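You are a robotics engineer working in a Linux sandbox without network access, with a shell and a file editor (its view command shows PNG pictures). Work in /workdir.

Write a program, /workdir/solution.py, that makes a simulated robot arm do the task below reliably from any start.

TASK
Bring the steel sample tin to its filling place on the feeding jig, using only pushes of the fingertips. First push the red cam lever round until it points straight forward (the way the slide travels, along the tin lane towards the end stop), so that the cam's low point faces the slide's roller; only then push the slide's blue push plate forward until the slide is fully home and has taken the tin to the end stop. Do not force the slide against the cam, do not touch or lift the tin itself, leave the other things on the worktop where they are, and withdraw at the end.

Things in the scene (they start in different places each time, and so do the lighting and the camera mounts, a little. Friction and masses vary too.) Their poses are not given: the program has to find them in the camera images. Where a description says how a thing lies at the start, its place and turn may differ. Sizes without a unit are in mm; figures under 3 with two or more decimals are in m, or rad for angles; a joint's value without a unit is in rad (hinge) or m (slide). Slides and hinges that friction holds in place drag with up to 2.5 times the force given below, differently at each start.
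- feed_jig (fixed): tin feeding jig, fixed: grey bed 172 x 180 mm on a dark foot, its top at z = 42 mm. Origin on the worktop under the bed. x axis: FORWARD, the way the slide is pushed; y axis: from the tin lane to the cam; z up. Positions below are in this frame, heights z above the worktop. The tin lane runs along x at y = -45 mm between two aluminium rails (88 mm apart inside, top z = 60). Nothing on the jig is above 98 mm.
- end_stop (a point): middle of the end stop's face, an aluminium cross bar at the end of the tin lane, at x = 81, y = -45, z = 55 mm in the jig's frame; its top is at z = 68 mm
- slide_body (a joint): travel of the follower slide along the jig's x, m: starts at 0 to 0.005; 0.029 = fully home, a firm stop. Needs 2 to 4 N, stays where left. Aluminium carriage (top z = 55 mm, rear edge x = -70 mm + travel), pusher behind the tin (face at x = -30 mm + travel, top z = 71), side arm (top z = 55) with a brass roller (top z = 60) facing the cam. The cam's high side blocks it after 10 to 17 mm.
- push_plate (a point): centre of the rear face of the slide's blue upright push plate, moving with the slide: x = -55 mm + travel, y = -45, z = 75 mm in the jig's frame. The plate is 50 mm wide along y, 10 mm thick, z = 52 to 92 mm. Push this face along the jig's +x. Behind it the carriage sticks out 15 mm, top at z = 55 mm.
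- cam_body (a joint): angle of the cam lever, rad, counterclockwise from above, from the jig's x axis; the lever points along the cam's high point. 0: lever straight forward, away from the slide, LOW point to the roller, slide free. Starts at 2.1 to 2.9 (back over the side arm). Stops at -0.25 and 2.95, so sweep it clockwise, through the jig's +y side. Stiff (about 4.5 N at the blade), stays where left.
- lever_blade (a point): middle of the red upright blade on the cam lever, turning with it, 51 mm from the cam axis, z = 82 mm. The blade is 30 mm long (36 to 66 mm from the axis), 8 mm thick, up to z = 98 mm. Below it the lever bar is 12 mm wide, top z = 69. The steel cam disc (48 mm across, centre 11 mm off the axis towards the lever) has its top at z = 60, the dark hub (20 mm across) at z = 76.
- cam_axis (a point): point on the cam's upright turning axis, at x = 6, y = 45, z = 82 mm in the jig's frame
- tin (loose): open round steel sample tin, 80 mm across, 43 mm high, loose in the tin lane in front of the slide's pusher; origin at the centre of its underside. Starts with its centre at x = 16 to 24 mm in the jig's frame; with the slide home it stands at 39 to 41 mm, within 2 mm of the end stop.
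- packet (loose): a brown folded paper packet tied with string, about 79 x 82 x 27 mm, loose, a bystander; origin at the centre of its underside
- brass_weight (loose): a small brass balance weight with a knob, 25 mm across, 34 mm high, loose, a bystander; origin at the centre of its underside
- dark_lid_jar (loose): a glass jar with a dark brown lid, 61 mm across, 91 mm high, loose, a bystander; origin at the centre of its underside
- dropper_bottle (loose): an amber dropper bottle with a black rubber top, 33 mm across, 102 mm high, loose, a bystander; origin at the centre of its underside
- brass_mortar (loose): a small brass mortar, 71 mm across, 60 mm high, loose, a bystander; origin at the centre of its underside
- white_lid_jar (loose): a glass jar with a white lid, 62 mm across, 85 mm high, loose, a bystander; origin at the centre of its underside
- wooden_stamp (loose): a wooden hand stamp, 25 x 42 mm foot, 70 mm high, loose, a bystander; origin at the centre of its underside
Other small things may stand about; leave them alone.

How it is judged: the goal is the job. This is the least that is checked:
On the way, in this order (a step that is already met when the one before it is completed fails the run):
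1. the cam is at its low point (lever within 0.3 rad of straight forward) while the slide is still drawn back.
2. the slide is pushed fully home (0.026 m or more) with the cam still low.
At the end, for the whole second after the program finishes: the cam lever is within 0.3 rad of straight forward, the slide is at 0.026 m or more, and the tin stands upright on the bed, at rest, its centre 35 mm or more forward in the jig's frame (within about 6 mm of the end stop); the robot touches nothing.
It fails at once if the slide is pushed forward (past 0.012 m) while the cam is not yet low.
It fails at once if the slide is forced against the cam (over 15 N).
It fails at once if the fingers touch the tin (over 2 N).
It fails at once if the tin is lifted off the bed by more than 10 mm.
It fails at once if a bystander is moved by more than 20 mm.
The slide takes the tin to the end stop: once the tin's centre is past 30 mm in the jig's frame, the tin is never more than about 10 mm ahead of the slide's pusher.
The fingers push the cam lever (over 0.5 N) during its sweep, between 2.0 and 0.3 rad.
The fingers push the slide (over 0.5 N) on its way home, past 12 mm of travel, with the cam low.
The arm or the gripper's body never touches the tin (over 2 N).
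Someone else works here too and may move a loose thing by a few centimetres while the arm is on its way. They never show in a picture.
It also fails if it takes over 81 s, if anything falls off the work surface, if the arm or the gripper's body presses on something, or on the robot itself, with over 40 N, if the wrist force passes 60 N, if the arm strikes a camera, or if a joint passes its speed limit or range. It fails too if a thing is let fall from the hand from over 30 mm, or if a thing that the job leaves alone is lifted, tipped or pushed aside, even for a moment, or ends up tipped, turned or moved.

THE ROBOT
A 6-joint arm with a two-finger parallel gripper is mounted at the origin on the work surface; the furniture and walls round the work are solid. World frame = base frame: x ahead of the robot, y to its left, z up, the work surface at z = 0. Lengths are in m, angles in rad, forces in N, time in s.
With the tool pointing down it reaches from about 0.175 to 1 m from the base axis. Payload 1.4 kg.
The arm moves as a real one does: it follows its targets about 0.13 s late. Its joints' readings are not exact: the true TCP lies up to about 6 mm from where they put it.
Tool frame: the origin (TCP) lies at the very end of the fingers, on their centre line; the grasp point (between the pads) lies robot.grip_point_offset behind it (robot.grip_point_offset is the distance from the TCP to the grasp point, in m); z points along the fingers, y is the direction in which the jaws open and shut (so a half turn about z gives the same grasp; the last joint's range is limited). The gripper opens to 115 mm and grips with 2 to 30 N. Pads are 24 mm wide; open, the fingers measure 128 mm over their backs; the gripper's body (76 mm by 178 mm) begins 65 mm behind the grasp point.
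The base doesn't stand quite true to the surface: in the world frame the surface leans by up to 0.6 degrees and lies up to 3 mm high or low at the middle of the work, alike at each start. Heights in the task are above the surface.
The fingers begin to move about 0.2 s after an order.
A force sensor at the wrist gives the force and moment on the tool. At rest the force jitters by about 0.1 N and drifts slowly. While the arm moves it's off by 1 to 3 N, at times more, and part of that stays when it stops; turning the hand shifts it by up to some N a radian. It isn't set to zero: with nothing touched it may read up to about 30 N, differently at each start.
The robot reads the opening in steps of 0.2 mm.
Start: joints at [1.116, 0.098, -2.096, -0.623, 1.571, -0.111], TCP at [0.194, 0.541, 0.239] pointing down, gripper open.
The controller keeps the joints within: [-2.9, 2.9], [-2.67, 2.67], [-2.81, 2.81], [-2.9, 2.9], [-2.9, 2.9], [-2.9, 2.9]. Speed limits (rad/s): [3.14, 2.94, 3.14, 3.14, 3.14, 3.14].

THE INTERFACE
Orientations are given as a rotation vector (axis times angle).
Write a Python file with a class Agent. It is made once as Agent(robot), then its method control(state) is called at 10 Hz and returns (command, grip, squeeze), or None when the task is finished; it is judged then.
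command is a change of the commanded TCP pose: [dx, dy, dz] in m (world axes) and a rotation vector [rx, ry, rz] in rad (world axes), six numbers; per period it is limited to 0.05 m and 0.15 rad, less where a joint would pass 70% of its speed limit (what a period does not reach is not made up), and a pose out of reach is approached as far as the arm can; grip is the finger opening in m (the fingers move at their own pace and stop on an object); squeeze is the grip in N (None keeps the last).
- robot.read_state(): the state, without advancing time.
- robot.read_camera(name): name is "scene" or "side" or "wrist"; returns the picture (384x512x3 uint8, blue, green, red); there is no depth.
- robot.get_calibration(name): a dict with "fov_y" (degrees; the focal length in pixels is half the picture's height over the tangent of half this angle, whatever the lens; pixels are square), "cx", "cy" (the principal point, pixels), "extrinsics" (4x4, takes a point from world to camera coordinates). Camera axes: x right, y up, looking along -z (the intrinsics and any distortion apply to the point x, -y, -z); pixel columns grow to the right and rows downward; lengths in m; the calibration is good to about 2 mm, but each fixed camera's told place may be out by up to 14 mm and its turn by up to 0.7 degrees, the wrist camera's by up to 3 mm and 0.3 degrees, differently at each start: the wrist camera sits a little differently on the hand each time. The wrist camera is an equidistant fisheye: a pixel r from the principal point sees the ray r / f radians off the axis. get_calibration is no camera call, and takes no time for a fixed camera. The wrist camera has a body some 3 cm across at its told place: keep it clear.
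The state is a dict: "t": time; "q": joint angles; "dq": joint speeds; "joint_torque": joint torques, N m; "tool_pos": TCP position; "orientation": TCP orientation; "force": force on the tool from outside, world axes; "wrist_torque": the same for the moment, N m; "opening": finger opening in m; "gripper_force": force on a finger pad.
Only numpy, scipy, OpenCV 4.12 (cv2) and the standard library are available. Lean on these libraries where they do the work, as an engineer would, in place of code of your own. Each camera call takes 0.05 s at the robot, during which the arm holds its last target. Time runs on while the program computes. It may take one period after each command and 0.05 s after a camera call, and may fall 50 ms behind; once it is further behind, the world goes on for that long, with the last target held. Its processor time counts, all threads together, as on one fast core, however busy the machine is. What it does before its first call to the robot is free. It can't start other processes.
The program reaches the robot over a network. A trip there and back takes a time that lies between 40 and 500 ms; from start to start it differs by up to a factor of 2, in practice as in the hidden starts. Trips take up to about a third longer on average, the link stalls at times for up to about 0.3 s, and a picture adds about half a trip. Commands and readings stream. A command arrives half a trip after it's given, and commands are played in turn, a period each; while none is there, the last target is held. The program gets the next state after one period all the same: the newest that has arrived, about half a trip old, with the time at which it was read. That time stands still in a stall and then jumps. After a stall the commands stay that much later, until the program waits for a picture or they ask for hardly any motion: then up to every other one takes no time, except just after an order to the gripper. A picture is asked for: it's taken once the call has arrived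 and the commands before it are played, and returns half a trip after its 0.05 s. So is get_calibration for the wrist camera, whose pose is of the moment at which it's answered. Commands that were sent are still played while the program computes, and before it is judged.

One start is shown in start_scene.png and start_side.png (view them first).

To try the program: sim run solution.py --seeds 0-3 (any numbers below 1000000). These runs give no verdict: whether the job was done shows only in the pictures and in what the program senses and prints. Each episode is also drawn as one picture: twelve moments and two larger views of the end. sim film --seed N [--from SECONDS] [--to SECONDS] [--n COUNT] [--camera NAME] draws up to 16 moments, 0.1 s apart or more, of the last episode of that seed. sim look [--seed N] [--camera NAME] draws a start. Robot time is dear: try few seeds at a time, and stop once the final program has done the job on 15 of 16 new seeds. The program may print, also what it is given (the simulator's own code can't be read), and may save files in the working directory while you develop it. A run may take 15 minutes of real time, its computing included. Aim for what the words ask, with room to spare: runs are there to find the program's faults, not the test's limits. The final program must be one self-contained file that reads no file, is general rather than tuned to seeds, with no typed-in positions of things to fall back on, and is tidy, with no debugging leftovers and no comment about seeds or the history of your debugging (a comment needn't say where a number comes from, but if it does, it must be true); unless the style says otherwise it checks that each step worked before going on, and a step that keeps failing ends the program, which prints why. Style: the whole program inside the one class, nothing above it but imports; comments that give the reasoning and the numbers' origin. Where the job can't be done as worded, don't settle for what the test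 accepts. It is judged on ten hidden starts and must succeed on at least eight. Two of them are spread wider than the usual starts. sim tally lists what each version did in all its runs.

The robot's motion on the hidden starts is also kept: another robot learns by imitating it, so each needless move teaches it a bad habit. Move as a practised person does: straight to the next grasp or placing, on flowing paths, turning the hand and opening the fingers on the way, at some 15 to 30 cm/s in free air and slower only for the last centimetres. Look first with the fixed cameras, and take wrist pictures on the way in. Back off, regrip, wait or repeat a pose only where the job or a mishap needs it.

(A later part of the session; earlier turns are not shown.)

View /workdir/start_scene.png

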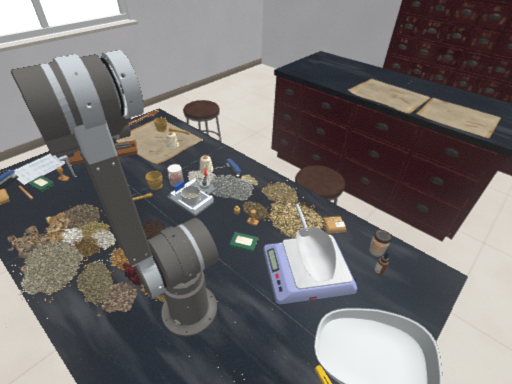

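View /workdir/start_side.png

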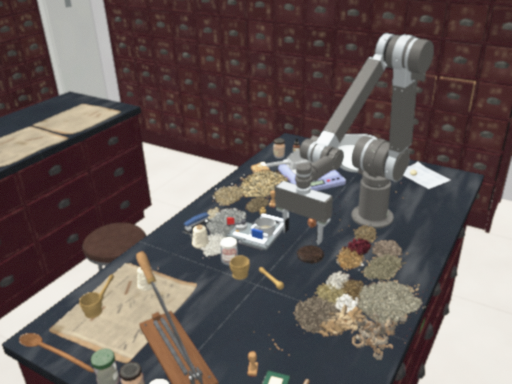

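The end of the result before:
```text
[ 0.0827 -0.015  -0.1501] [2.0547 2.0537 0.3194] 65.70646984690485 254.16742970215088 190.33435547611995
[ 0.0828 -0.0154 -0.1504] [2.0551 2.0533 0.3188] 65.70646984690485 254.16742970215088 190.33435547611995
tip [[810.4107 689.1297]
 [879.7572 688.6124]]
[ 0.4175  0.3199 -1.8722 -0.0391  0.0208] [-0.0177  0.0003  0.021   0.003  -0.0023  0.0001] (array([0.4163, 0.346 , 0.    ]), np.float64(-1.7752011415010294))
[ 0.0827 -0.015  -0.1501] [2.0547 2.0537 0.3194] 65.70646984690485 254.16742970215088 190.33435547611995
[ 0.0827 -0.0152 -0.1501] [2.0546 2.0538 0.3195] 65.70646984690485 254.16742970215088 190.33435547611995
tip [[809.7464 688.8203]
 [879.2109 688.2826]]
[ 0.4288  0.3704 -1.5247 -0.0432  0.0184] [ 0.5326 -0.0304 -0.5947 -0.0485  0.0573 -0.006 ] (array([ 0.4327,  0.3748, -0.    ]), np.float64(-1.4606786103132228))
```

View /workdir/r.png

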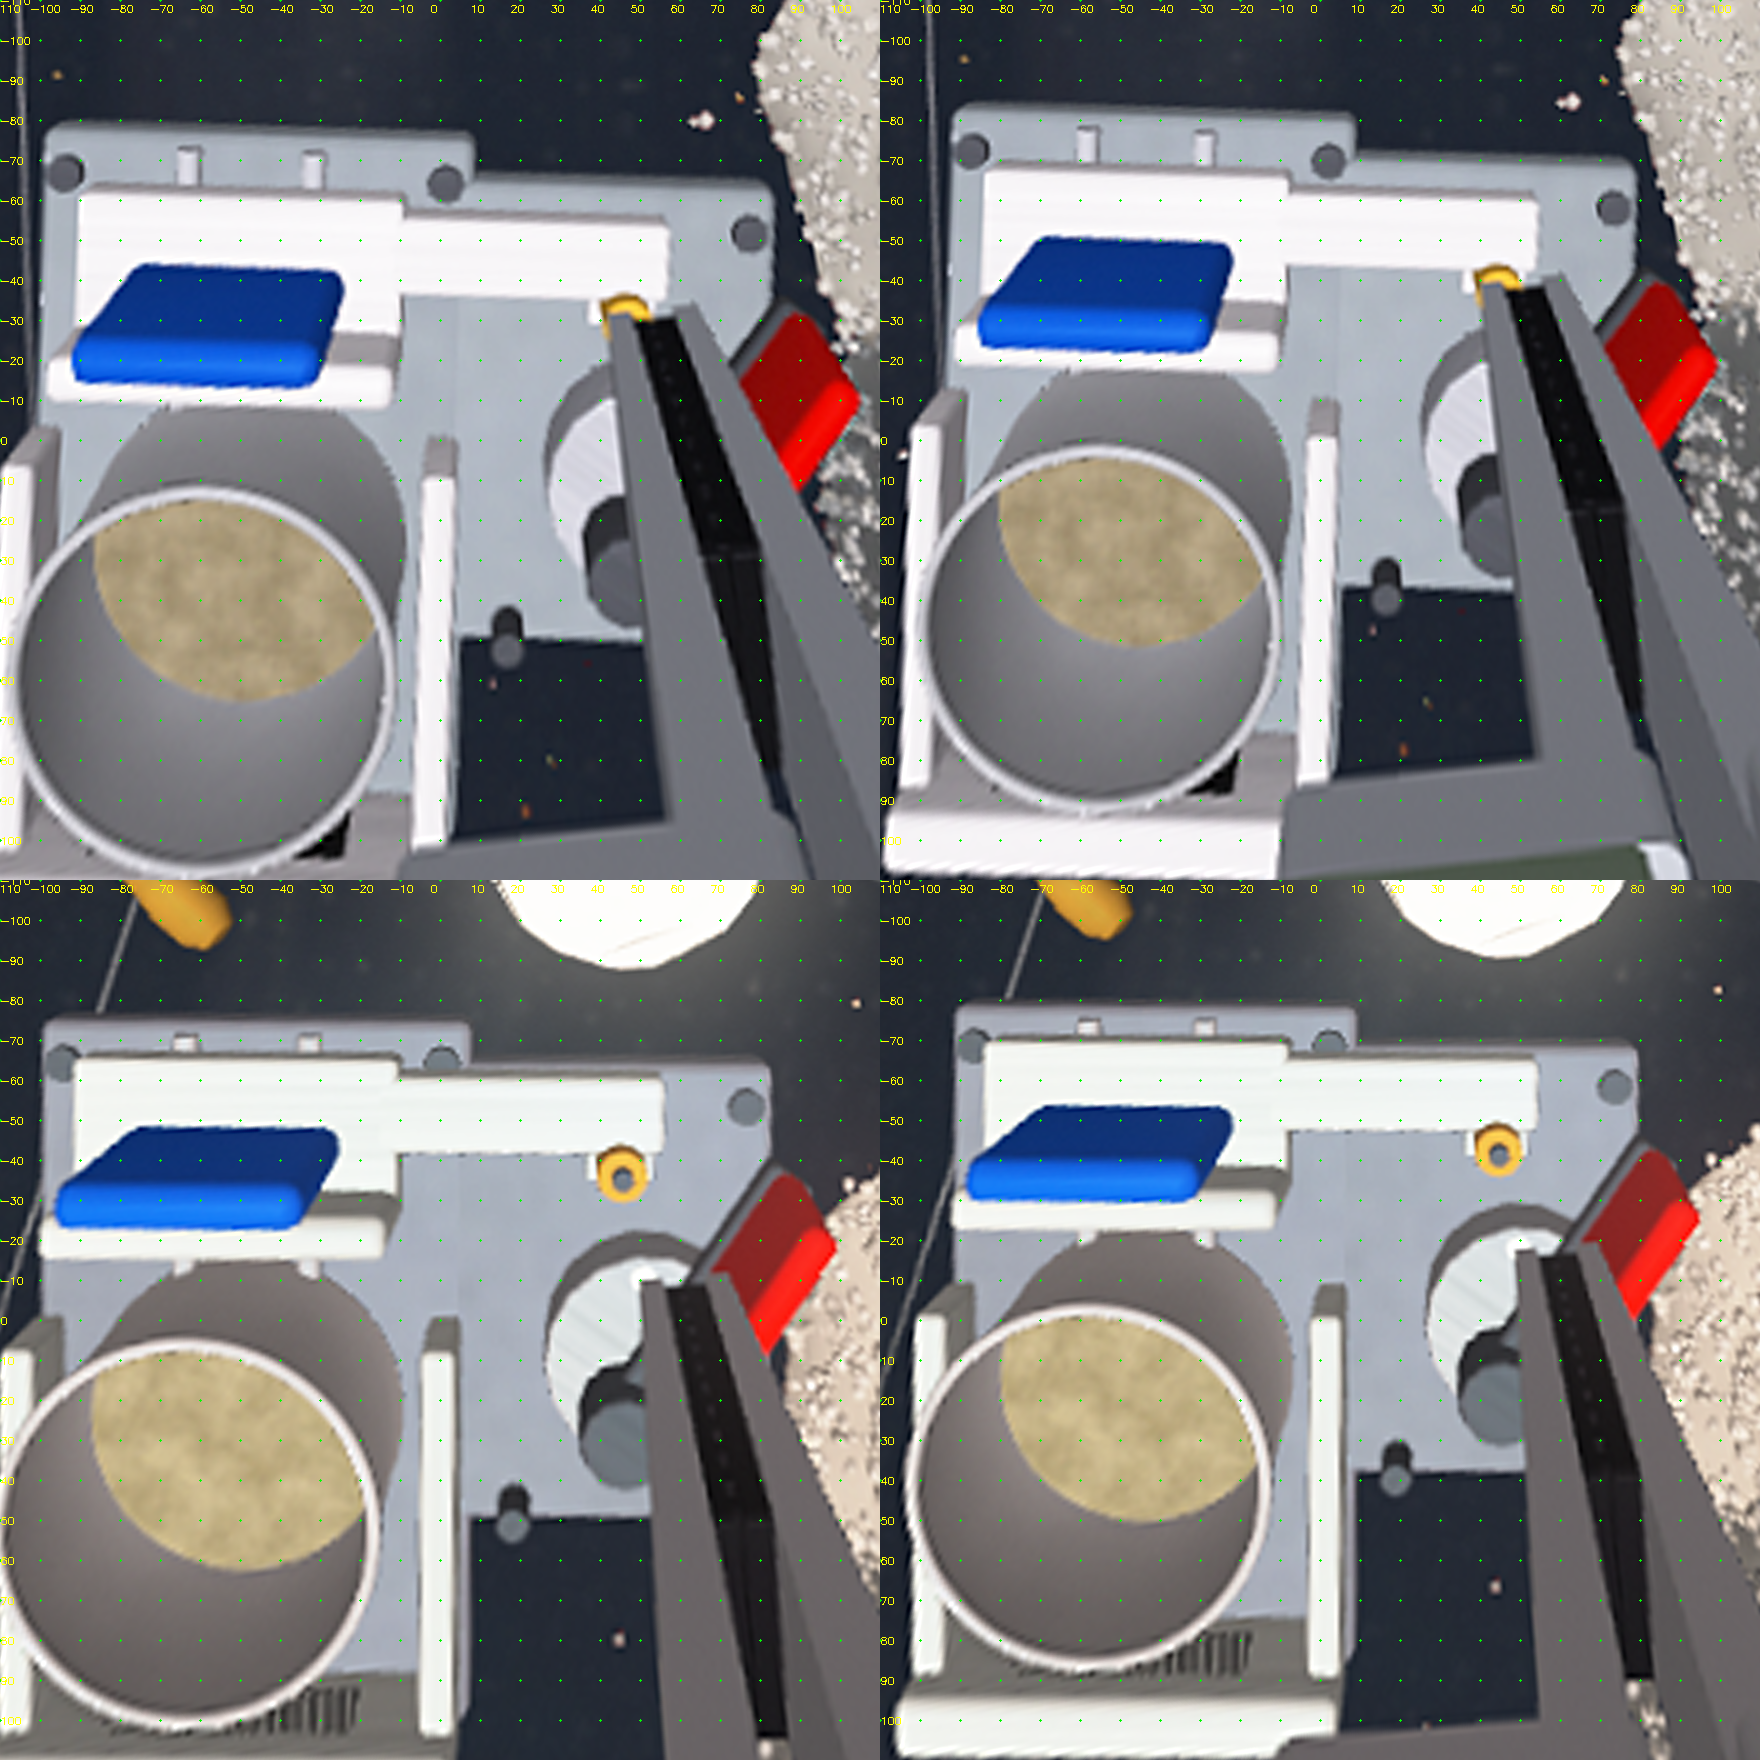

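```bash
cd /workdir; cat > solution.py <<'E'
import cv2
import numpy as np
from scipy.ndimage import gaussian_filter1d, map_coordinates
from scipy.optimize import least_squares
from scipy.spatial.transform import Rotation


class Agent:
    """Turns the jig's cam lever forward, then pushes its slide home, with shut fingers."""

    class Failure(Exception):
        """A step that cannot be done; the message says why."""

    YAW, TRAVEL, CAM, TIN_X, TIN_Y = 5, 6, 7, 8, 9

    CAM_AXIS = np.array([0.006, 0.045])
    BLADE_RADIUS = 0.051
    BLADE_HALF = 0.004
    PLATE_X, LANE_Y = -0.055, -0.045
    HOME = 0.029

    PARTS = [
        ("jig", "bright", (-78, 94, -98, 8), 36, 42),
        ("jig", "bright", (-66, 48, 0, 82), 36, 42),
        ("slide", "bright", (-70, -32, -82, -8), 44, 55),
        ("slide", "bright", (-64, -46, -16, 54), 44, 55),
        ("slide", "brass", (-43, 45, 6), 54, 60),
        ("jig", "bright", (-2, 84, -95, -89), 42, 60),
        ("jig", "bright", (-2, 84, -1, 5), 42, 60),
        ("cam", None, (11, 0, 24), 44, 60),
        ("jig", "bright", (81, 91, -97, 7), 42, 68),
        ("cam", None, (0, 67, -6, 6), 61, 69),
        ("slide", "bright", (-38, -30, -80, -10), 50, 71),
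        ("cam", None, (0, 0, 10), 60, 76),
        ("tin", "dark", (0, 0, 38), 42, 85),
        ("slide", "blue", (-55, -45, -70, -20), 55, 91),
        ("cam", "red", (36, 66, -4, 4), 69, 97),
    ]
    HAND = [((12, 7, 0), (12, 16, 62)), ((14, 45, 60), (14, 45, 77)), ((38, 89, 76), (38, 89, 120))]

    TIP_HALF = np.array([0.012, 0.007])
    LOOK = (-0.080, 0.010, 0.165)
    SWEEP_Z, PUSH_Z, CLEAR_Z = 0.083, 0.074, 0.122
    GAP = 0.009
    FAST, NEAR, SWEEP, PUSH, CREEP = 0.28, 0.10, 0.08, 0.035, 0.004
    ACCEL = 0.6
    PERIOD = 0.1
    TRIES = 3

    def __init__(self, robot):
        self.robot = robot
        self.outlines = [self.outline(part[2]) for part in self.PARTS]
        self.steps = self.job()

    def control(self, state):
        self.state = state
        command = next(self.steps, None)
        return None if command is None else (command, 0.0, 25.0)

    # ---------------------------------------------------------------- the job

    def job(self):
        self.target = self.state["tool_pos"].copy()
        self.turn = Rotation.from_rotvec(self.state["orientation"])
        self.wrist = self.robot.get_calibration("wrist")
        self.tool_to_camera = self.wrist["extrinsics"] @ self.tool_frame()
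        try:
            self.jig = self.find_jig()
            yield from self.move([self.LOOK], [self.FAST])
            self.look(first=True)
            yield from self.turn_cam()
            yield from self.push_slide()
        except self.Failure as why:
            print("Stopped:", why)

    def beside_blade(self, angle, gap=0.0):
        along = np.array([np.cos(angle), np.sin(angle)])
        behind = np.array([-along[1], along[0]])
        offset = self.BLADE_HALF + self.TIP_HALF @ np.abs(behind) + gap
        return self.CAM_AXIS + self.BLADE_RADIUS * along + offset * behind

    def turn_cam(self):
        start = self.beside_blade(self.jig[self.CAM], self.GAP)
        arc = [(*self.beside_blade(a), self.SWEEP_Z) for a in np.linspace(self.jig[self.CAM], 0, 30)]
        yield from self.move([(*start, self.CLEAR_Z), (*start, self.SWEEP_Z)] + arc,
                             [self.FAST, self.NEAR] + [self.SWEEP] * len(arc))
        self.look()
        if abs(self.jig[self.CAM]) > 0.2:
            raise self.Failure("cam")

    def push_slide(self):
        off = self.beside_blade(self.jig[self.CAM], self.GAP)
        touch = self.PLATE_X - self.TIP_HALF[0]
        start = touch + self.jig[self.TRAVEL] - self.GAP
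        yield from self.move([(*off, self.CLEAR_Z), (start, self.LANE_Y, self.CLEAR_Z),
                              (start, self.LANE_Y, self.PUSH_Z),
                              (touch + self.HOME - 0.004, self.LANE_Y, self.PUSH_Z)],
                             [self.FAST, self.FAST, self.NEAR, self.PUSH])
        forward = self.jig_frame(self.jig)[:3, 0]
        for _ in range(30):
            if (self.zero - self.state["force"]) @ forward > 20:
                break
            yield self.step_to(self.target + forward * self.CREEP * self.PERIOD)
        yield from self.move([(touch + self.HOME - self.GAP, self.LANE_Y, self.PUSH_Z + 0.005), (-0.05, -0.045, 0.19)],
                             [self.NEAR, self.FAST])
        self.look()

    # ----------------------------------------------------------------- motion

    def step_to(self, position, turn=np.zeros(3)):
        command = np.r_[position - self.target, turn]
        self.target = position
        self.turn = Rotation.from_rotvec(turn) * self.turn
        return command

    def plan(self, corners, speeds):
        ds = 0.001
        ends = np.r_[0, np.cumsum(np.linalg.norm(np.diff(corners, axis=0), axis=1))]
        s = np.linspace(0, ends[-1], int(ends[-1] / ds) + 3)
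        path = np.column_stack([np.interp(s, ends, c) for c in corners.T])
        speed = np.asarray(speeds)[np.searchsorted(ends[1:-1], s)]
        pad = 40
        padded = np.pad(path, ((pad, pad), (0, 0)), "reflect", reflect_type="odd")
        tight, wide = (gaussian_filter1d(padded, mm, axis=0)[pad:-pad] for mm in (3, 12))
        free = gaussian_filter1d((speed >= self.FAST).astype(float), 5, mode="nearest")
        path = tight + free[:, None] * (wide - tight)
        legs = np.diff(path, axis=0)
        length = np.linalg.norm(legs, axis=1) + 1e-9
        bend = np.linalg.norm(np.diff(legs / length[:, None], axis=0), axis=1) / length[1:]
        speed = np.r_[0, np.minimum(speed[1:-1], np.sqrt(self.ACCEL / (bend + 1e-6))), 0]
        s = np.r_[0, np.cumsum(length)]
        speed = np.sqrt(np.min(speed ** 2 + 2 * self.ACCEL * np.abs(s - s[:, None]), axis=1))
        t = np.r_[0, np.cumsum(2 * length / (speed[1:] + speed[:-1]))]
        ticks = np.arange(0, t[-1] + 2 * self.PERIOD, self.PERIOD)
        done = np.mean([np.interp(ticks + k * self.PERIOD, t, s) for k in (-1, 0, 1)], axis=0)
        return np.column_stack([np.interp(done, s, c) for c in path.T]), done / s[-1]

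    def move(self, waypoints, speeds):
        frame = self.jig_frame(self.jig)
        if not hasattr(self, "zero"): self.zero = self.state["force"]
        path, done = self.plan(np.vstack([self.target, self.apply(frame, np.array(waypoints))]), speeds)
        square = Rotation.from_euler("yz", [np.pi, self.jig[self.YAW]])
        turn = (square * self.turn.inv()).as_rotvec()
        for position, share in zip(path, np.diff(done, prepend=0)):
            yield self.step_to(position, turn * share)
            if np.linalg.norm(self.state["force"] - self.zero) > 45:
                raise self.Failure("force")

    # --------------------------------------------------------------- geometry

    @staticmethod
    def frame(rotation, position):
        matrix = np.eye(4)
        matrix[:3, :3], matrix[:3, 3] = rotation.as_matrix(), position
        return matrix

    @staticmethod
    def apply(frame, points):
        return points @ frame[:3, :3].T + frame[:3, 3]

    def tool_frame(self):
        return self.frame(Rotation.from_rotvec(self.state["orientation"]), self.state["tool_pos"])

    def jig_frame(self, jig):
        return self.frame(Rotation.from_euler("xyz", jig[3:6]), jig[:3])

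    def body_frames(self, jig):
        base, still = self.jig_frame(jig), Rotation.identity()
        return {"jig": base,
                "slide": base @ self.frame(still, (jig[self.TRAVEL], 0, 0)),
                "cam": base @ self.frame(Rotation.from_rotvec([0, 0, jig[self.CAM]]), (*self.CAM_AXIS, 0)),
                "tin": base @ self.frame(still, (jig[self.TIN_X], jig[self.TIN_Y], 0))}

    @staticmethod
    def focal(camera):
        return 192 / np.tan(np.radians(camera["fov_y"]) / 2)

    def project(self, camera, points):
        local = self.apply(camera["extrinsics"], points) * (1, -1, -1)
        off_axis = np.hypot(local[:, 0], local[:, 1]) + 1e-12
        scale = self.focal(camera) * np.arctan2(off_axis, local[:, 2]) / off_axis
        return local[:, :2] * scale[:, None] + (camera["cx"], camera["cy"])

    # ----------------------------------------------------------------- vision

    @staticmethod
    def channels(picture):
        b, g, r = cv2.split(picture.astype(np.float32))
        grey = (b + g + r) / 3
        return {"bright": grey, "dark": -grey, "brass": (r + g) / 2 - b,
                "blue": b - (r + g) / 2, "red": r - np.maximum(g, b) - np.abs(g - b)}

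    def blobs(self, channel, camera, height, fisheye=False):
        pose, f = np.linalg.inv(camera["extrinsics"]), self.focal(camera)
        count, labels, stats, centres = cv2.connectedComponentsWithStats((channel > 45).astype(np.uint8))
        pixels = stats[:, cv2.CC_STAT_AREA]
        strength = np.bincount(labels.ravel(), channel.ravel()) / pixels
        found = []
        for i in range(1, count):
            x, y = (centres[i] - (camera["cx"], camera["cy"])) / f
            off_axis = np.hypot(x, y) + 1e-9
            ray = pose[:3, :3] @ (x, -y, -off_axis / np.tan(off_axis) if fisheye else -1)
            depth = (height - pose[2, 3]) / ray[2]
            place = (pose[:3, 3] + depth * ray)[:2]
            area = pixels[i] * (1000 * depth / f) ** 2
            if depth > 0 and np.linalg.norm(place) < 1.0 and 100 < area < 4000:
                found.append((place, strength[i]))
        return found

    def jig_from(self, plate, blade):
        angles = np.linspace(1.9, 2.95, 50)
        middle = np.array([self.PLATE_X + 0.0075, self.LANE_Y])
        spans = self.CAM_AXIS + self.BLADE_RADIUS * np.c_[np.cos(angles), np.sin(angles)] - middle
        seen = blade - plate
        k = np.argmin(np.abs(np.linalg.norm(spans, axis=1) - np.linalg.norm(seen)))
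        yaw = np.arctan2(seen[1], seen[0]) - np.arctan2(spans[k, 1], spans[k, 0])
        origin = (*plate, 0) - Rotation.from_euler("z", yaw).apply((*middle, 0))
        return np.r_[origin, 0, 0, yaw, 0.0025, angles[k], 0.020, self.LANE_Y]

    def pairs(self, channels, camera, fisheye=False):
        return [(blue * red, np.array([plate, blade]))
                for plate, blue in self.blobs(channels["blue"], camera, 0.074, fisheye)
                for blade, red in self.blobs(channels["red"], camera, 0.083, fisheye)
                if 0.08 < np.linalg.norm(blade - plate) < 0.16]

    def find_jig(self):
        views = [self.pairs(self.channels(self.robot.read_camera(name)), self.robot.get_calibration(name))
                 for name in ("scene", "side")]
        both = [(sa + sb, (a + b) / 2) for sa, a in views[0] for sb, b in views[1]
                if np.linalg.norm(a - b, axis=1).max() < 0.09]
        found = both + views[0] + views[1]
        if not found:
            raise self.Failure("neither fixed camera shows the jig's blue plate and red blade")
        return self.jig_from(*max(found, key=lambda pair: pair[0])[1])

    @staticmethod
    def outline(shape):
        if len(shape) == 3:
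            angles = np.linspace(0, 2 * np.pi, max(16, 2 * int(shape[2])), endpoint=False)
            normals = np.c_[np.cos(angles), np.sin(angles)]
            return (shape[:2] + shape[2] * normals) / 1000, normals
        x0, x1, y0, y1 = shape
        corners = np.array([(x0, y0), (x1, y0), (x1, y1), (x0, y1)], float)
        points, normals = [], []
        for a, b in zip(corners, np.roll(corners, -1, axis=0)):
            length = np.linalg.norm(b - a)
            along = (b - a) / length
            for s in np.linspace(2, length - 2, max(2, round(length / 3))):
                points.append(a + s * along)
                normals.append((along[1], -along[0]))
        return np.array(points) / 1000, np.array(normals)

    def visible_edges(self, jig, camera):
        frames = self.body_frames(jig)
        heights = np.zeros((384, 512), np.uint8)

        def paint(pixels, value):
            cv2.fillConvexPoly(heights, cv2.convexHull(np.round(pixels).astype(np.int32)), value)

        edges = []
        for (body, colour, _, low, top), (points, normals) in zip(self.PARTS, self.outlines):
            def pixels(xy, z):
                return self.project(camera, self.apply(frames[body], np.c_[xy, z / 1000]))

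            z = np.full(len(points), float(top))
            paint(np.vstack([pixels(points, z), pixels(points, z - top + low)]), int(top))
            if colour in ("blue", "red", "brass"):
                eye = np.linalg.inv(camera["extrinsics"] @ frames[body])[:2, 3]
                z[np.sum((eye - points) * normals, axis=1) > 0] = low
            if colour:
                at = pixels(points, z)
                along = pixels(points + 0.001 * normals[:, ::-1] * (-1, 1), z) - at
                out = along[:, ::-1] * (-1, 1) / np.linalg.norm(along, axis=1, keepdims=True)
                edges.append((body, colour, top, np.c_[points, z / 1000], at, out))
        for solid in self.HAND:
            corners = [(i * x, j * y, -z) for x, y, z in solid for i in (-1, 1) for j in (-1, 1)]
            paint(self.project(camera, self.apply(self.tool_frame(), np.array(corners) / 1000)), 255)
        for body, colour, top, points, at, out in edges:
            inside, outside = (map_coordinates(heights, (at + k * out).T[::-1], order=0, cval=255) for k in (-2, 3))
            keep = (inside <= int(top)) & (outside < int(top))
            if keep.any():
                yield body, colour, points[keep], at[keep], out[keep]

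    def match_edges(self, jig, camera, channels, reach, colours):
        offsets = np.arange(-reach - 2, reach + 2.1, 0.25)
        matches = []
        for body, colour, points, at, out in self.visible_edges(jig, camera):
            if colour in colours:
                line = at[:, None] + offsets[:, None] * out[:, None]
                profile = map_coordinates(channels[colour], [line[..., 1], line[..., 0]], order=1, mode="nearest")
                fall = -4 * gaussian_filter1d(profile, 2.5, order=1)[:, 8:-8]
                seen = at + offsets[8 + fall.argmax(axis=1), None] * out
                matches.append((body, colour, points, seen, out, fall.max(axis=1) > 6))
        return matches

    def misfits(self, jig, camera, matches):
        frames = self.body_frames(jig)
        points = np.vstack([self.apply(frames[m[0]], m[2]) for m in matches])
        seen, out = (np.vstack([m[k] for m in matches]) for k in (3, 4))
        return np.sum((self.project(camera, points) - seen) * out, axis=1)

    def fit(self, guess, camera, channels):
        spread = np.array([0.005, 0.005, 0.003, 0.003, 0.003, 0.03, 0.003, 0.1, 0.005, 0.004])
        jig = guess
        for reach, colours in ((8, ("blue", "red", "brass")), (7, channels), (4, channels), (2, channels)):
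            matches = self.match_edges(jig, camera, channels, reach, colours)
            sharp = np.concatenate([m[5] for m in matches])
            found = least_squares(lambda d: np.r_[self.misfits(guess + d * spread, camera, matches)[sharp], 0.5 * d],
                                  (jig - guess) / spread, loss="cauchy", f_scale=reach / 4, ftol=1e-3, max_nfev=12)
            jig = guess + found.x * spread
        good = sharp & (np.abs(self.misfits(jig, camera, matches)) < 1.5)
        colour = np.concatenate([[m[1]] * len(m[2]) for m in matches])
        return jig, {c: good[colour == c].sum() / max(10, np.sum(colour == c)) for c in channels}

    def look(self, first=False):
        channels = self.channels(self.robot.read_camera("wrist"))
        self.state = self.robot.read_state()
        camera = dict(self.wrist, extrinsics=self.tool_to_camera @ np.linalg.inv(self.tool_frame()))
        if first:
            found = self.pairs(channels, camera, True)
            guess = self.jig_from(*max(found, key=lambda pair: pair[0])[1])
        else:
            guess = self.jig.copy()
            to_jig = np.linalg.inv(self.jig_frame(guess))
            for place, _ in self.blobs(channels["red"], camera, guess[2] + 0.083, True):
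                x, y = self.apply(to_jig, np.r_[place, guess[2] + 0.083])[:2] - self.CAM_AXIS
                if abs(np.hypot(x, y) - self.BLADE_RADIUS) < 0.02:
                    guess[self.CAM] = (np.arctan2(y, x) + np.pi / 2) % (2 * np.pi) - np.pi / 2
            for place, _ in self.blobs(channels["blue"], camera, guess[2] + 0.074, True):
                x, y = self.apply(to_jig, np.r_[place, guess[2] + 0.074])[:2] - (self.PLATE_X + 0.005, self.LANE_Y)
                if -0.01 < x < 0.04 and abs(y) < 0.025:
                    guess[self.TRAVEL] = x
            guess[self.TIN_X] = max(guess[self.TIN_X], guess[self.TRAVEL] + 0.010)
        self.jig, self.quality = self.fit(guess, camera, channels)
        if self.quality["bright"] < 0.4 or self.quality["red"] < 0.4:
            raise self.Failure(f"fit {self.quality}")
E
cat > wrap.txt <<'E'

import pickle as _pk, time as _tm, os as _os
_Base = Agent
class _Rob:
    def __init__(s, r, log): s.r=r; s.log=log
    def __getattr__(s,k): return getattr(s.r,k)
    def read_camera(s,n):
        im=s.r.read_camera(n); s.log['pics'].append((n,im,s.r.read_state(),None if n=='wrist' else s.r.get_calibration(n))); return im
class Agent(_Base):
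    def __init__(s, robot):
        s.log={'pics':[],'tr':[],'fits':[]}; super().__init__(_Rob(robot,s.log))
    def fit(s,guess,camera,ch):
        t=_tm.process_time(); j,q=super().fit(guess,camera,ch)
        s.log['fits'].append((s.log['pics'][-1][1],s.state,camera,guess,j,q))
        print('t%.1f'%s.state['t'],'xyz',(j[:3]*1e3).round(1),'rot',j[3:6].round(3),'trav %.1f cam %.3f tin %.1f %.1f'%(j[6]*1e3,j[7],j[8]*1e3,j[9]*1e3),{k:round(float(v),2) for k,v in q.items()},'cpu %.2f'%(_tm.process_time()-t))
        return j,q
    def control(s, st):
        o=super().control(st); s.log['tr'].append((st,s.target.copy()))
        if o is None: _pk.dump(s.log,open('/workdir/data/r%d_%d.pkl'%(_tm.time()*1000,_os.getpid()),'wb'))
        return o
E
cat > t3.py <<'E'
import cv2,numpy as np,pickle,glob,time
from solution import Agent
np.set_printoptions(precision=4,suppress=True,linewidth=160)
def draw(a,im,j,cam,k=3):
    o=cv2.resize(im,None,fx=k,fy=k,interpolation=cv2.INTER_CUBIC)
    for b,c,p,at,out in a.visible_edges(j,cam):
        for u,n in zip(at,out):
            cv2.circle(o,tuple(((u+.5)*k).astype(int)),2,(0,255,0),-1)
            cv2.line(o,tuple(((u+.5)*k).astype(int)),tuple(((u+.5+2*n)*k).astype(int)),(255,0,255))
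    return o
if __name__=='__main__':
  outs=[]
  for f in sorted(glob.glob('data/q*')):
    d=pickle.load(open(f,'rb')); im,st,cal,im2,st2=d['v'][0]
    for I,S in ((im,st),(im2,st2)):
        class Rb:
            read_camera=staticmethod(lambda n:I if n=='wrist' else d[n]); read_state=staticmethod(lambda:S); get_calibration=staticmethod(lambda n:d[n+'_cal'])
        a=Agent(Rb); a.state=d['st']; a.wrist=d['wrist_cal']; a.tool_to_camera=a.wrist['extrinsics']@a.tool_frame()
        print(a.find_jig()); t=time.time()
        try:a.look(True)
        except a.Failure: pass
        print(a.jig,a.quality,time.time()-t)
    outs.append(draw(a,I,a.jig,cal)[400:,250:1150])
  cv2.imwrite('r.png',np.hstack(outs))
E
python3 t3.py
```

View /workdir/r.png

```text
[ 0.413   0.3422  0.      0.      0.     -1.8856  0.0025  2.5643  0.02   -0.045 ]
[ 0.4176  0.3199  0.0033  0.0005  0.0156 -1.8846  0.0015  2.5299  0.02   -0.045 ] {'bright': np.float64(0.864406779661017), 'dark': np.float64(0.0), 'brass': np.float64(0.0), 'blue': np.float64(0.48717948717948717), 'red': np.float64(0.6)} 0.059381961822509766
[ 0.413   0.3422  0.      0.      0.     -1.8856  0.0025  2.5643  0.02   -0.045 ]
[ 0.4169  0.3194  0.0036  0.0001  0.0021 -1.8847  0.0021  2.523   0.02   -0.045 ] {'bright': np.float64(0.868421052631579), 'dark': np.float64(0.0), 'brass': np.float64(0.0), 'blue': np.float64(0.48717948717948717), 'red': np.float64(0.6)} 0.054914236068725586
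[ 0.4269  0.3725  0.      0.      0.     -1.5576  0.0025  2.5643  0.02   -0.045 ]
[ 0.4303  0.3684  0.0036  0.0042  0.0001 -1.5121 -0.0027  2.5462  0.02   -0.045 ] {'bright': np.float64(0.8705035971223022), 'dark': np.float64(0.0), 'brass': np.float64(0.625), 'blue': np.float64(0.65), 'red': np.float64(1.0)} 0.053932905197143555
[ 0.4269  0.3725  0.      0.      0.     -1.5576  0.0025  2.5643  0.02   -0.045 ]
[ 0.4294  0.3684  0.0034  0.0019 -0.0011 -1.5153 -0.0027  2.5449  0.0171 -0.046 ] {'bright': np.float64(0.8814814814814815), 'dark': np.float64(0.1), 'brass': np.float64(0.625), 'blue': np.float64(0.6), 'red': np.float64(1.0)} 0.11069154739379883
```

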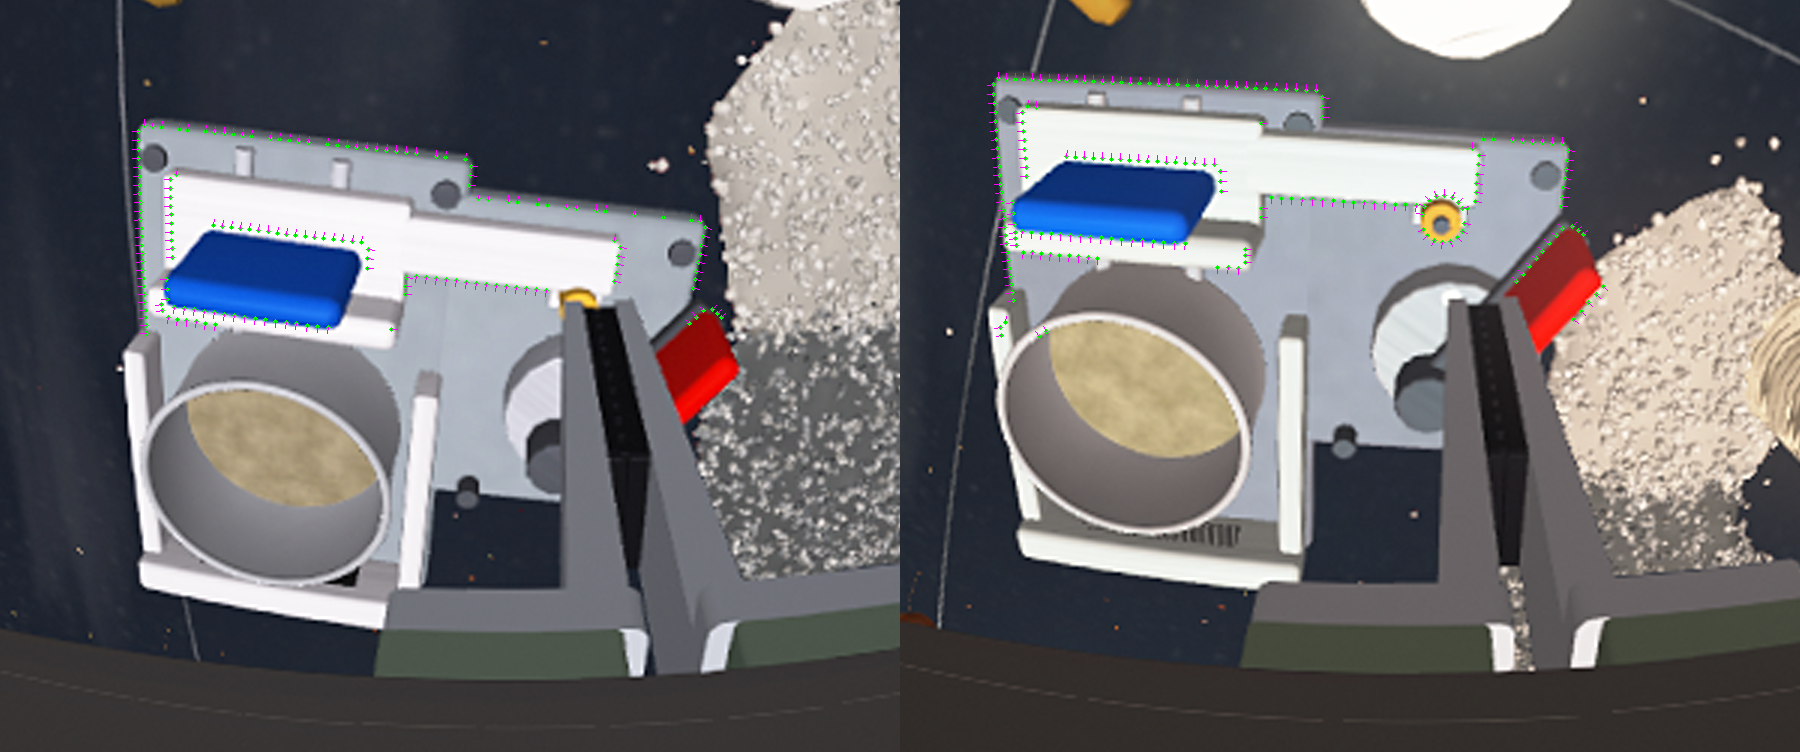

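```bash
cd /workdir; python3 - <<'E'
s=open('solution.py').read()
a=s.index('    HAND = ['); b=s.index('\n',a)
s=s[:a]+'''    HAND = np.array([(0, 318), (100, 338), (195, 345), (200, 322), (256, 322), (262, 227), (300, 227),
                     (338, 316), (400, 314), (412, 336), (511, 308), (511, 383), (0, 383)], np.int32)'''+s[b:]
a=s.index('        for solid in self.HAND'); b=s.index('        for body, colour, top, points')
s=s[:a]+'        cv2.fillPoly(heights, [self.HAND], 255)\n'+s[b:]
s=s.replace('''pixels(points, z - top + low)]), int(top))
''','''pixels(points, z - top + low)]), int(top) - 1)
            paint(pixels(points, z), int(top))
''')
open('solution.py','w').write(s)
E
cat > tr.py <<'E'
import pickle,glob,sys,numpy as np,cv2
from solution import Agent
from t3 import draw
f=sorted(glob.glob('data/r*'))[int(sys.argv[1])]; L=pickle.load(open(f,'rb')); a=Agent(None)
j=L['fits'][min(1,len(L['fits'])-1)][4]; F=np.linalg.inv(a.jig_frame(j)); f0=L['tr'][0][0]['force']
if len(sys.argv)>2:
  for st,t in L['tr']:
    if st['t']>float(sys.argv[2]): print('%.2f'%st['t'],(a.apply(F,t)*1e3).round(1),(a.apply(F,st['tool_pos'])*1e3).round(1),(F[:3,:3]@(st['force']-f0)).round(1))
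o=[]
for im,st,cam,g,j,q in L['fits']:
    a.state=st;o.append(draw(a,im,j,cam)[:,150:1200])
cv2.imwrite('r.png',np.hstack(o))
E
cat solution.py wrap.txt > dev.py; sim run dev.py --seeds 0-0; python3 tr.py -1 2.5
```

View /workdir/r.png

```text
seed 0: ran (13.43 s, 0.2 s of it while the program computed)
  peaks (forces smoothed over 0.04 s; joint_speed as a share of its limit): {'wrist_N': 39.79, 'joint_speed': 0.19}
  printed:
    t2.5 xyz [414.7 319.3   6.7] rot [-0.002 -0.025 -1.89 ] trav 3.1 cam 2.518 tin 22.0 -42.8 {'bright': 0.73, 'dark': 0.97, 'brass': 1.0, 'blue': 0.62, 'red': 1.0} cpu 0.05
    t6.2 xyz [416.8 319.7   3.2] rot [ 0.003 -0.    -1.891] trav 2.2 cam 0.052 tin 21.1 -45.5 {'bright': 0.67, 'dark': 1.0, 'brass': 1.0, 'blue': 0.62, 'red': 0.92} cpu 0.06
    t12.0 xyz [413.2 320.9   7.3] rot [-1.500e-02  1.000e-03 -1.889e+00] trav 26.2 cam 0.033 tin 35.3 -43.4 {'bright': 0.76, 'dark': 1.0, 'brass': 0.93, 'blue': 0.28, 'red': 1.0} cpu 0.06
seed 0 drawn, picture: /workdir/pics/film_4_0.png
1 run
2.72 [-97.    2.9 159.5] [-100.3   -0.8  162.4] [-0.3 -0.3 -0.4]
2.82 [-91.7   8.9 155.3] [-100.2   -0.6  162.2] [ 0.1 -0.  -0.4]
2.92 [-83.   18.6 148.3] [-100.     0.1  162. ] [-0.3 -0.2 -0.4]
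3.02 [-72.5  30.3 139.9] [-99.    2.3 161.4] [ 0.3 -0.5  0.4]
3.12 [-62.7  41.2 131.7] [-95.1   6.7 158.4] [-0.4 -0.2 -0.2]
3.22 [-56.1  48.5 124.4] [-87.6  14.4 152.3] [ 0.2 -0.5  0.7]
3.31 [-52.4  52.5 117.2] [-78.5  24.  144.7] [ 0.3  0.3 -0.5]
3.42 [-52.1  52.6 108.4] [-67.2  36.  135.2] [ 0.4 -0.6 -0. ]
3.52 [-51.8  52.6  98.7] [-58.9  45.1 127.2] [-0.1 -0.  -0.7]
3.62 [-51.6  52.6  90.7] [-54.1  50.8 120.4] [ 0.6 -0.1 -0.7]
3.70 [-49.5  55.3  85.2] [-52.7  52.8 114.3] [ 0.2 -0.1  0.1]
3.82 [-46.   61.1  85. ] [-52.4  52.8 103.8] [-0.3  0.5  0.1]
3.92 [-42.9  68.3  85. ] [-51.8  52.3  93.5] [-0.3 -0.9 -0.5]
4.03 [-38.8  75.1  85.1] [-50.2  53.5  86.5] [-0.7 -0.9 -0.4]
4.11 [-33.7  81.2  85.2] [-47.6  56.9  83.9] [-0.2 -0.2 -0.2]
4.21 [-27.6  86.5  85.3] [-44.8  61.6  83.8] [-1.7 -9.  -1.3]
4.31 [-20.8  90.7  85.5] [-41.   67.7  83.8] [-1.5 -9.9 -1.8]
4.42 [-13.5  93.8  85.6] [-36.6  74.9  84.3] [-3.2 -9.8 -1. ]
4.52 [-5.8 96.1 85.8] [-31.7  81.1  84.3] [-3.7 -8.7 -0.5]
4.61 [ 2.1 97.3 86. ] [-26.3  85.9  84.4] [-4.9 -8.2 -0.7]
4.72 [10.1 97.3 86.2] [-18.8  90.1  84.7] [-5.5 -6.9 -1.2]
4.82 [17.9 95.9 86.4] [-11.5  93.   85.1] [-7.5 -6.8 -2.7]
4.92 [25.5 93.4 86.6] [-4.3 94.8 85.6] [-9.1 -5.6 -2. ]
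5.02 [32.6 89.6 86.8] [ 3.3 95.9 86.2] [-8.8 -4.1 -2.1]
5.12 [38.9 84.8 87. ] [11.1 96.  86.9] [-8.8 -3.1 -1.9]
5.22 [44.5 79.1 87.2] [18.8 94.6 87.5] [-8.4 -0.6 -1. ]
5.32 [49.1 72.5 87.3] [26.1 92.1 88.1] [-8.5  0.4 -2. ]
5.40 [52.6 65.5 87.4] [31.8 89.  88.5] [-8.3  0.8 -1.8]
5.51 [54.7 59.4 87.5] [38.5 83.9 88.9] [-7.   2.2 -0.8]
5.62 [55.6 55.8 87.6] [44.  78.2 89.2] [-7.   2.6 -0.6]
5.72 [55.9 54.7 87.6] [48.9 71.8 89.5] [-5.9  4.7  0.1]
5.82 [55.9 54.7 87.6] [51.9 66.1 89.7] [-5.6  4.3 -0.3]
5.92 [55.9 55.  88.5] [53.8 60.9 89.8] [-4.9  4.8 -0. ]
6.34 [55.9 56.5 92.2] [54.6 57.9 89.8] [-4.8  4.6 -0.8]
6.44 [55.8 59.5 99.9] [54.6 57.9 89.8] [-4.9  4.3 -0.8]
6.55 [ 55.2  62.6 109.2] [54.8 57.8 90. ] [-4.2  4.6 -2.4]
6.65 [ 51.8  63.2 118.1] [55.7 57.3 91. ] [-2.6  4.6 -4.4]
6.74 [ 44.   57.7 121.5] [56.6 57.8 94.8] [-0.  -0.7 -0.5]
6.83 [ 33.   48.2 122. ] [ 56.1  60.3 102.9] [ 0.3 -0.1 -0.3]
6.94 [ 17.6  34.8 122. ] [ 53.2  63.5 114.5] [0.4 0.1 0.3]
7.04 [ -1.2  18.4 122. ] [ 47.   61.9 122. ] [0.5 0.3 0.7]
7.14 [-21.3   0.9 122. ] [ 37.7  53.9 123.5] [ 0. -0.  1.]
7.24 [-39.7 -15.2 122. ] [ 24.8  41.5 122.9] [-0.1  0.3 -0.9]
7.34 [-54.6 -28.2 121.9] [  8.   26.4 122.4] [0.4 0.9 0. ]
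7.43 [-64.9 -37.2 120.8] [ -9.7  11.  122.4] [-0.3 -0.3 -0. ]
7.54 [-71.5 -43.  119.2] [-30.6  -7.2 122.4] [-1.1 -0.5 -0.4]
7.64 [-73.8 -45.  113. ] [-47.3 -21.8 122.3] [-0.2 -0.5 -0.3]
7.74 [-73.8 -45.  104.6] [-60.1 -32.9 121.8] [-0.7 -0.9  0.1]
7.84 [-73.8 -45.   94.8] [-68.3 -40.3 120.1] [-0.5 -0.3  0.4]
7.95 [-73.8 -45.   85.4] [-73.  -43.9 116. ] [-0.4 -0.7  0.4]
8.03 [-73.7 -45.   78. ] [-74.  -44.4 110.8] [-0.2 -0.3 -0. ]
8.14 [-70.7 -45.   74.3] [-74.1 -44.4  99.9] [ 0.2 -0.6  0.3]
8.23 [-67.1 -45.   74. ] [-73.6 -44.8  90.3] [ 0.1 -0.4  0.4]
8.34 [-63.6 -45.   74. ] [-73.1 -45.1  80.6] [ 0.3 -0.4  0.5]
8.43 [-60.1 -45.   74. ] [-72.  -45.5  75.3] [ 0.2 -0.5 -0.2]
8.54 [-56.6 -45.   74. ] [-68.6 -45.7  73.1] [-0.4 -0.1 -0.3]
8.62 [-53.1 -45.   74. ] [-65.9 -45.6  73.1] [ 0.7 -0.1 -0.4]
8.74 [-49.6 -45.   74. ] [-62.2 -45.4  74.2] [-3.2 -0.8 -2.8]
8.84 [-46.2 -45.   74. ] [-58.8 -45.3  74.5] [-3.3 -1.6 -2.7]
8.94 [-43.6 -45.   74. ] [-55.3 -45.3  74.4] [-2.9 -2.7 -1.4]
9.04 [-42.3 -45.   74. ] [-51.8 -45.3  74.4] [-3.  -3.4 -0.4]
9.15 [-42. -45.  74.] [-48.1 -45.3  74.4] [-3.3 -3.2  0.2]
9.24 [-41.6 -45.   74. ] [-45.3 -45.2  74.4] [-3.  -3.3  0.3]
9.34 [-41.2 -45.   74. ] [-43.3 -45.   74.3] [-3.2 -2.7  0.5]
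9.45 [-40.8 -45.   74. ] [-42.4 -44.9  74.3] [-3.  -2.8  0.4]
9.54 [-40.4 -45.   74. ] [-42.2 -44.8  74.3] [-3.  -2.6  0.5]
9.63 [-40. -45.  74.] [-41.9 -44.8  74.3] [-3.1 -2.6  1.1]
9.74 [-39.6 -45.   74. ] [-41.4 -44.8  74.3] [-2.7 -2.7  1.2]
9.85 [-39.2 -45.   74. ] [-40.9 -44.8  74.3] [-2.9 -2.   1.7]
9.93 [-38.8 -45.   74. ] [-40.7 -44.8  74.3] [-6.1 -1.8 -1.8]
10.04 [-38.4 -45.   74. ] [-40.7 -44.8  74.4] [-8.8 -0.9 -4.3]
10.14 [-38. -45.  74.] [-40.6 -44.8  74.5] [-11.8  -0.   -7.1]
10.22 [-37.6 -45.   74. ] [-40.6 -44.9  74.5] [-14.3   0.8  -9.5]
10.33 [-37.2 -45.   74. ] [-40.5 -44.9  74.6] [-17.4   2.  -13. ]
10.42 [-36.8 -45.   74. ] [-40.5 -44.9  74.6] [-19.7   2.6 -15.1]
10.54 [-37.7 -45.   74.4] [-40.5 -44.9  74.7] [-23.6   3.9 -19.1]
10.63 [-40.5 -45.   75.9] [-40.4 -44.9  74.7] [-26.2   4.8 -21.7]
10.74 [-44.5 -45.   80.6] [-40.4 -44.9  74.8] [-29.2   5.9 -25.1]
10.85 [-46.4 -45.   90.8] [-40.4 -44.9  74.8] [-29.4   5.7 -26. ]
10.94 [-47.7 -45.  106.1] [-40.5 -44.9  74.7] [-21.5   4.3 -21.1]
11.04 [-48.3 -45.  126.4] [-40.7 -44.9  76.2] [-1.4 -0.4 -1.9]
11.14 [-48.9 -45.  148. ] [-42.3 -44.8  82.5] [ 0.5 -1.  -0.4]
11.24 [-49.4 -45.  166.8] [-44.6 -44.5  95.3] [-0.3 -0.5 -0.8]
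11.34 [-49.7 -45.  179.7] [-45.9 -44.4 113. ] [-0.4 -0.7 -0.8]
11.44 [-49.9 -45.  186.8] [-46.9 -44.2 134.2] [ 0.7 -0.1 -1.3]
11.54 [-50.  -45.  189.5] [-48.  -43.8 155.8] [ 0.4  0.1 -0.6]
11.64 [-50. -45. 190.] [-49.  -43.4 173.4] [ 0.5 -0.3  1.5]
11.74 [-50. -45. 190.] [-49.5 -43.5 184.5] [0.7 0.3 0.4]
```

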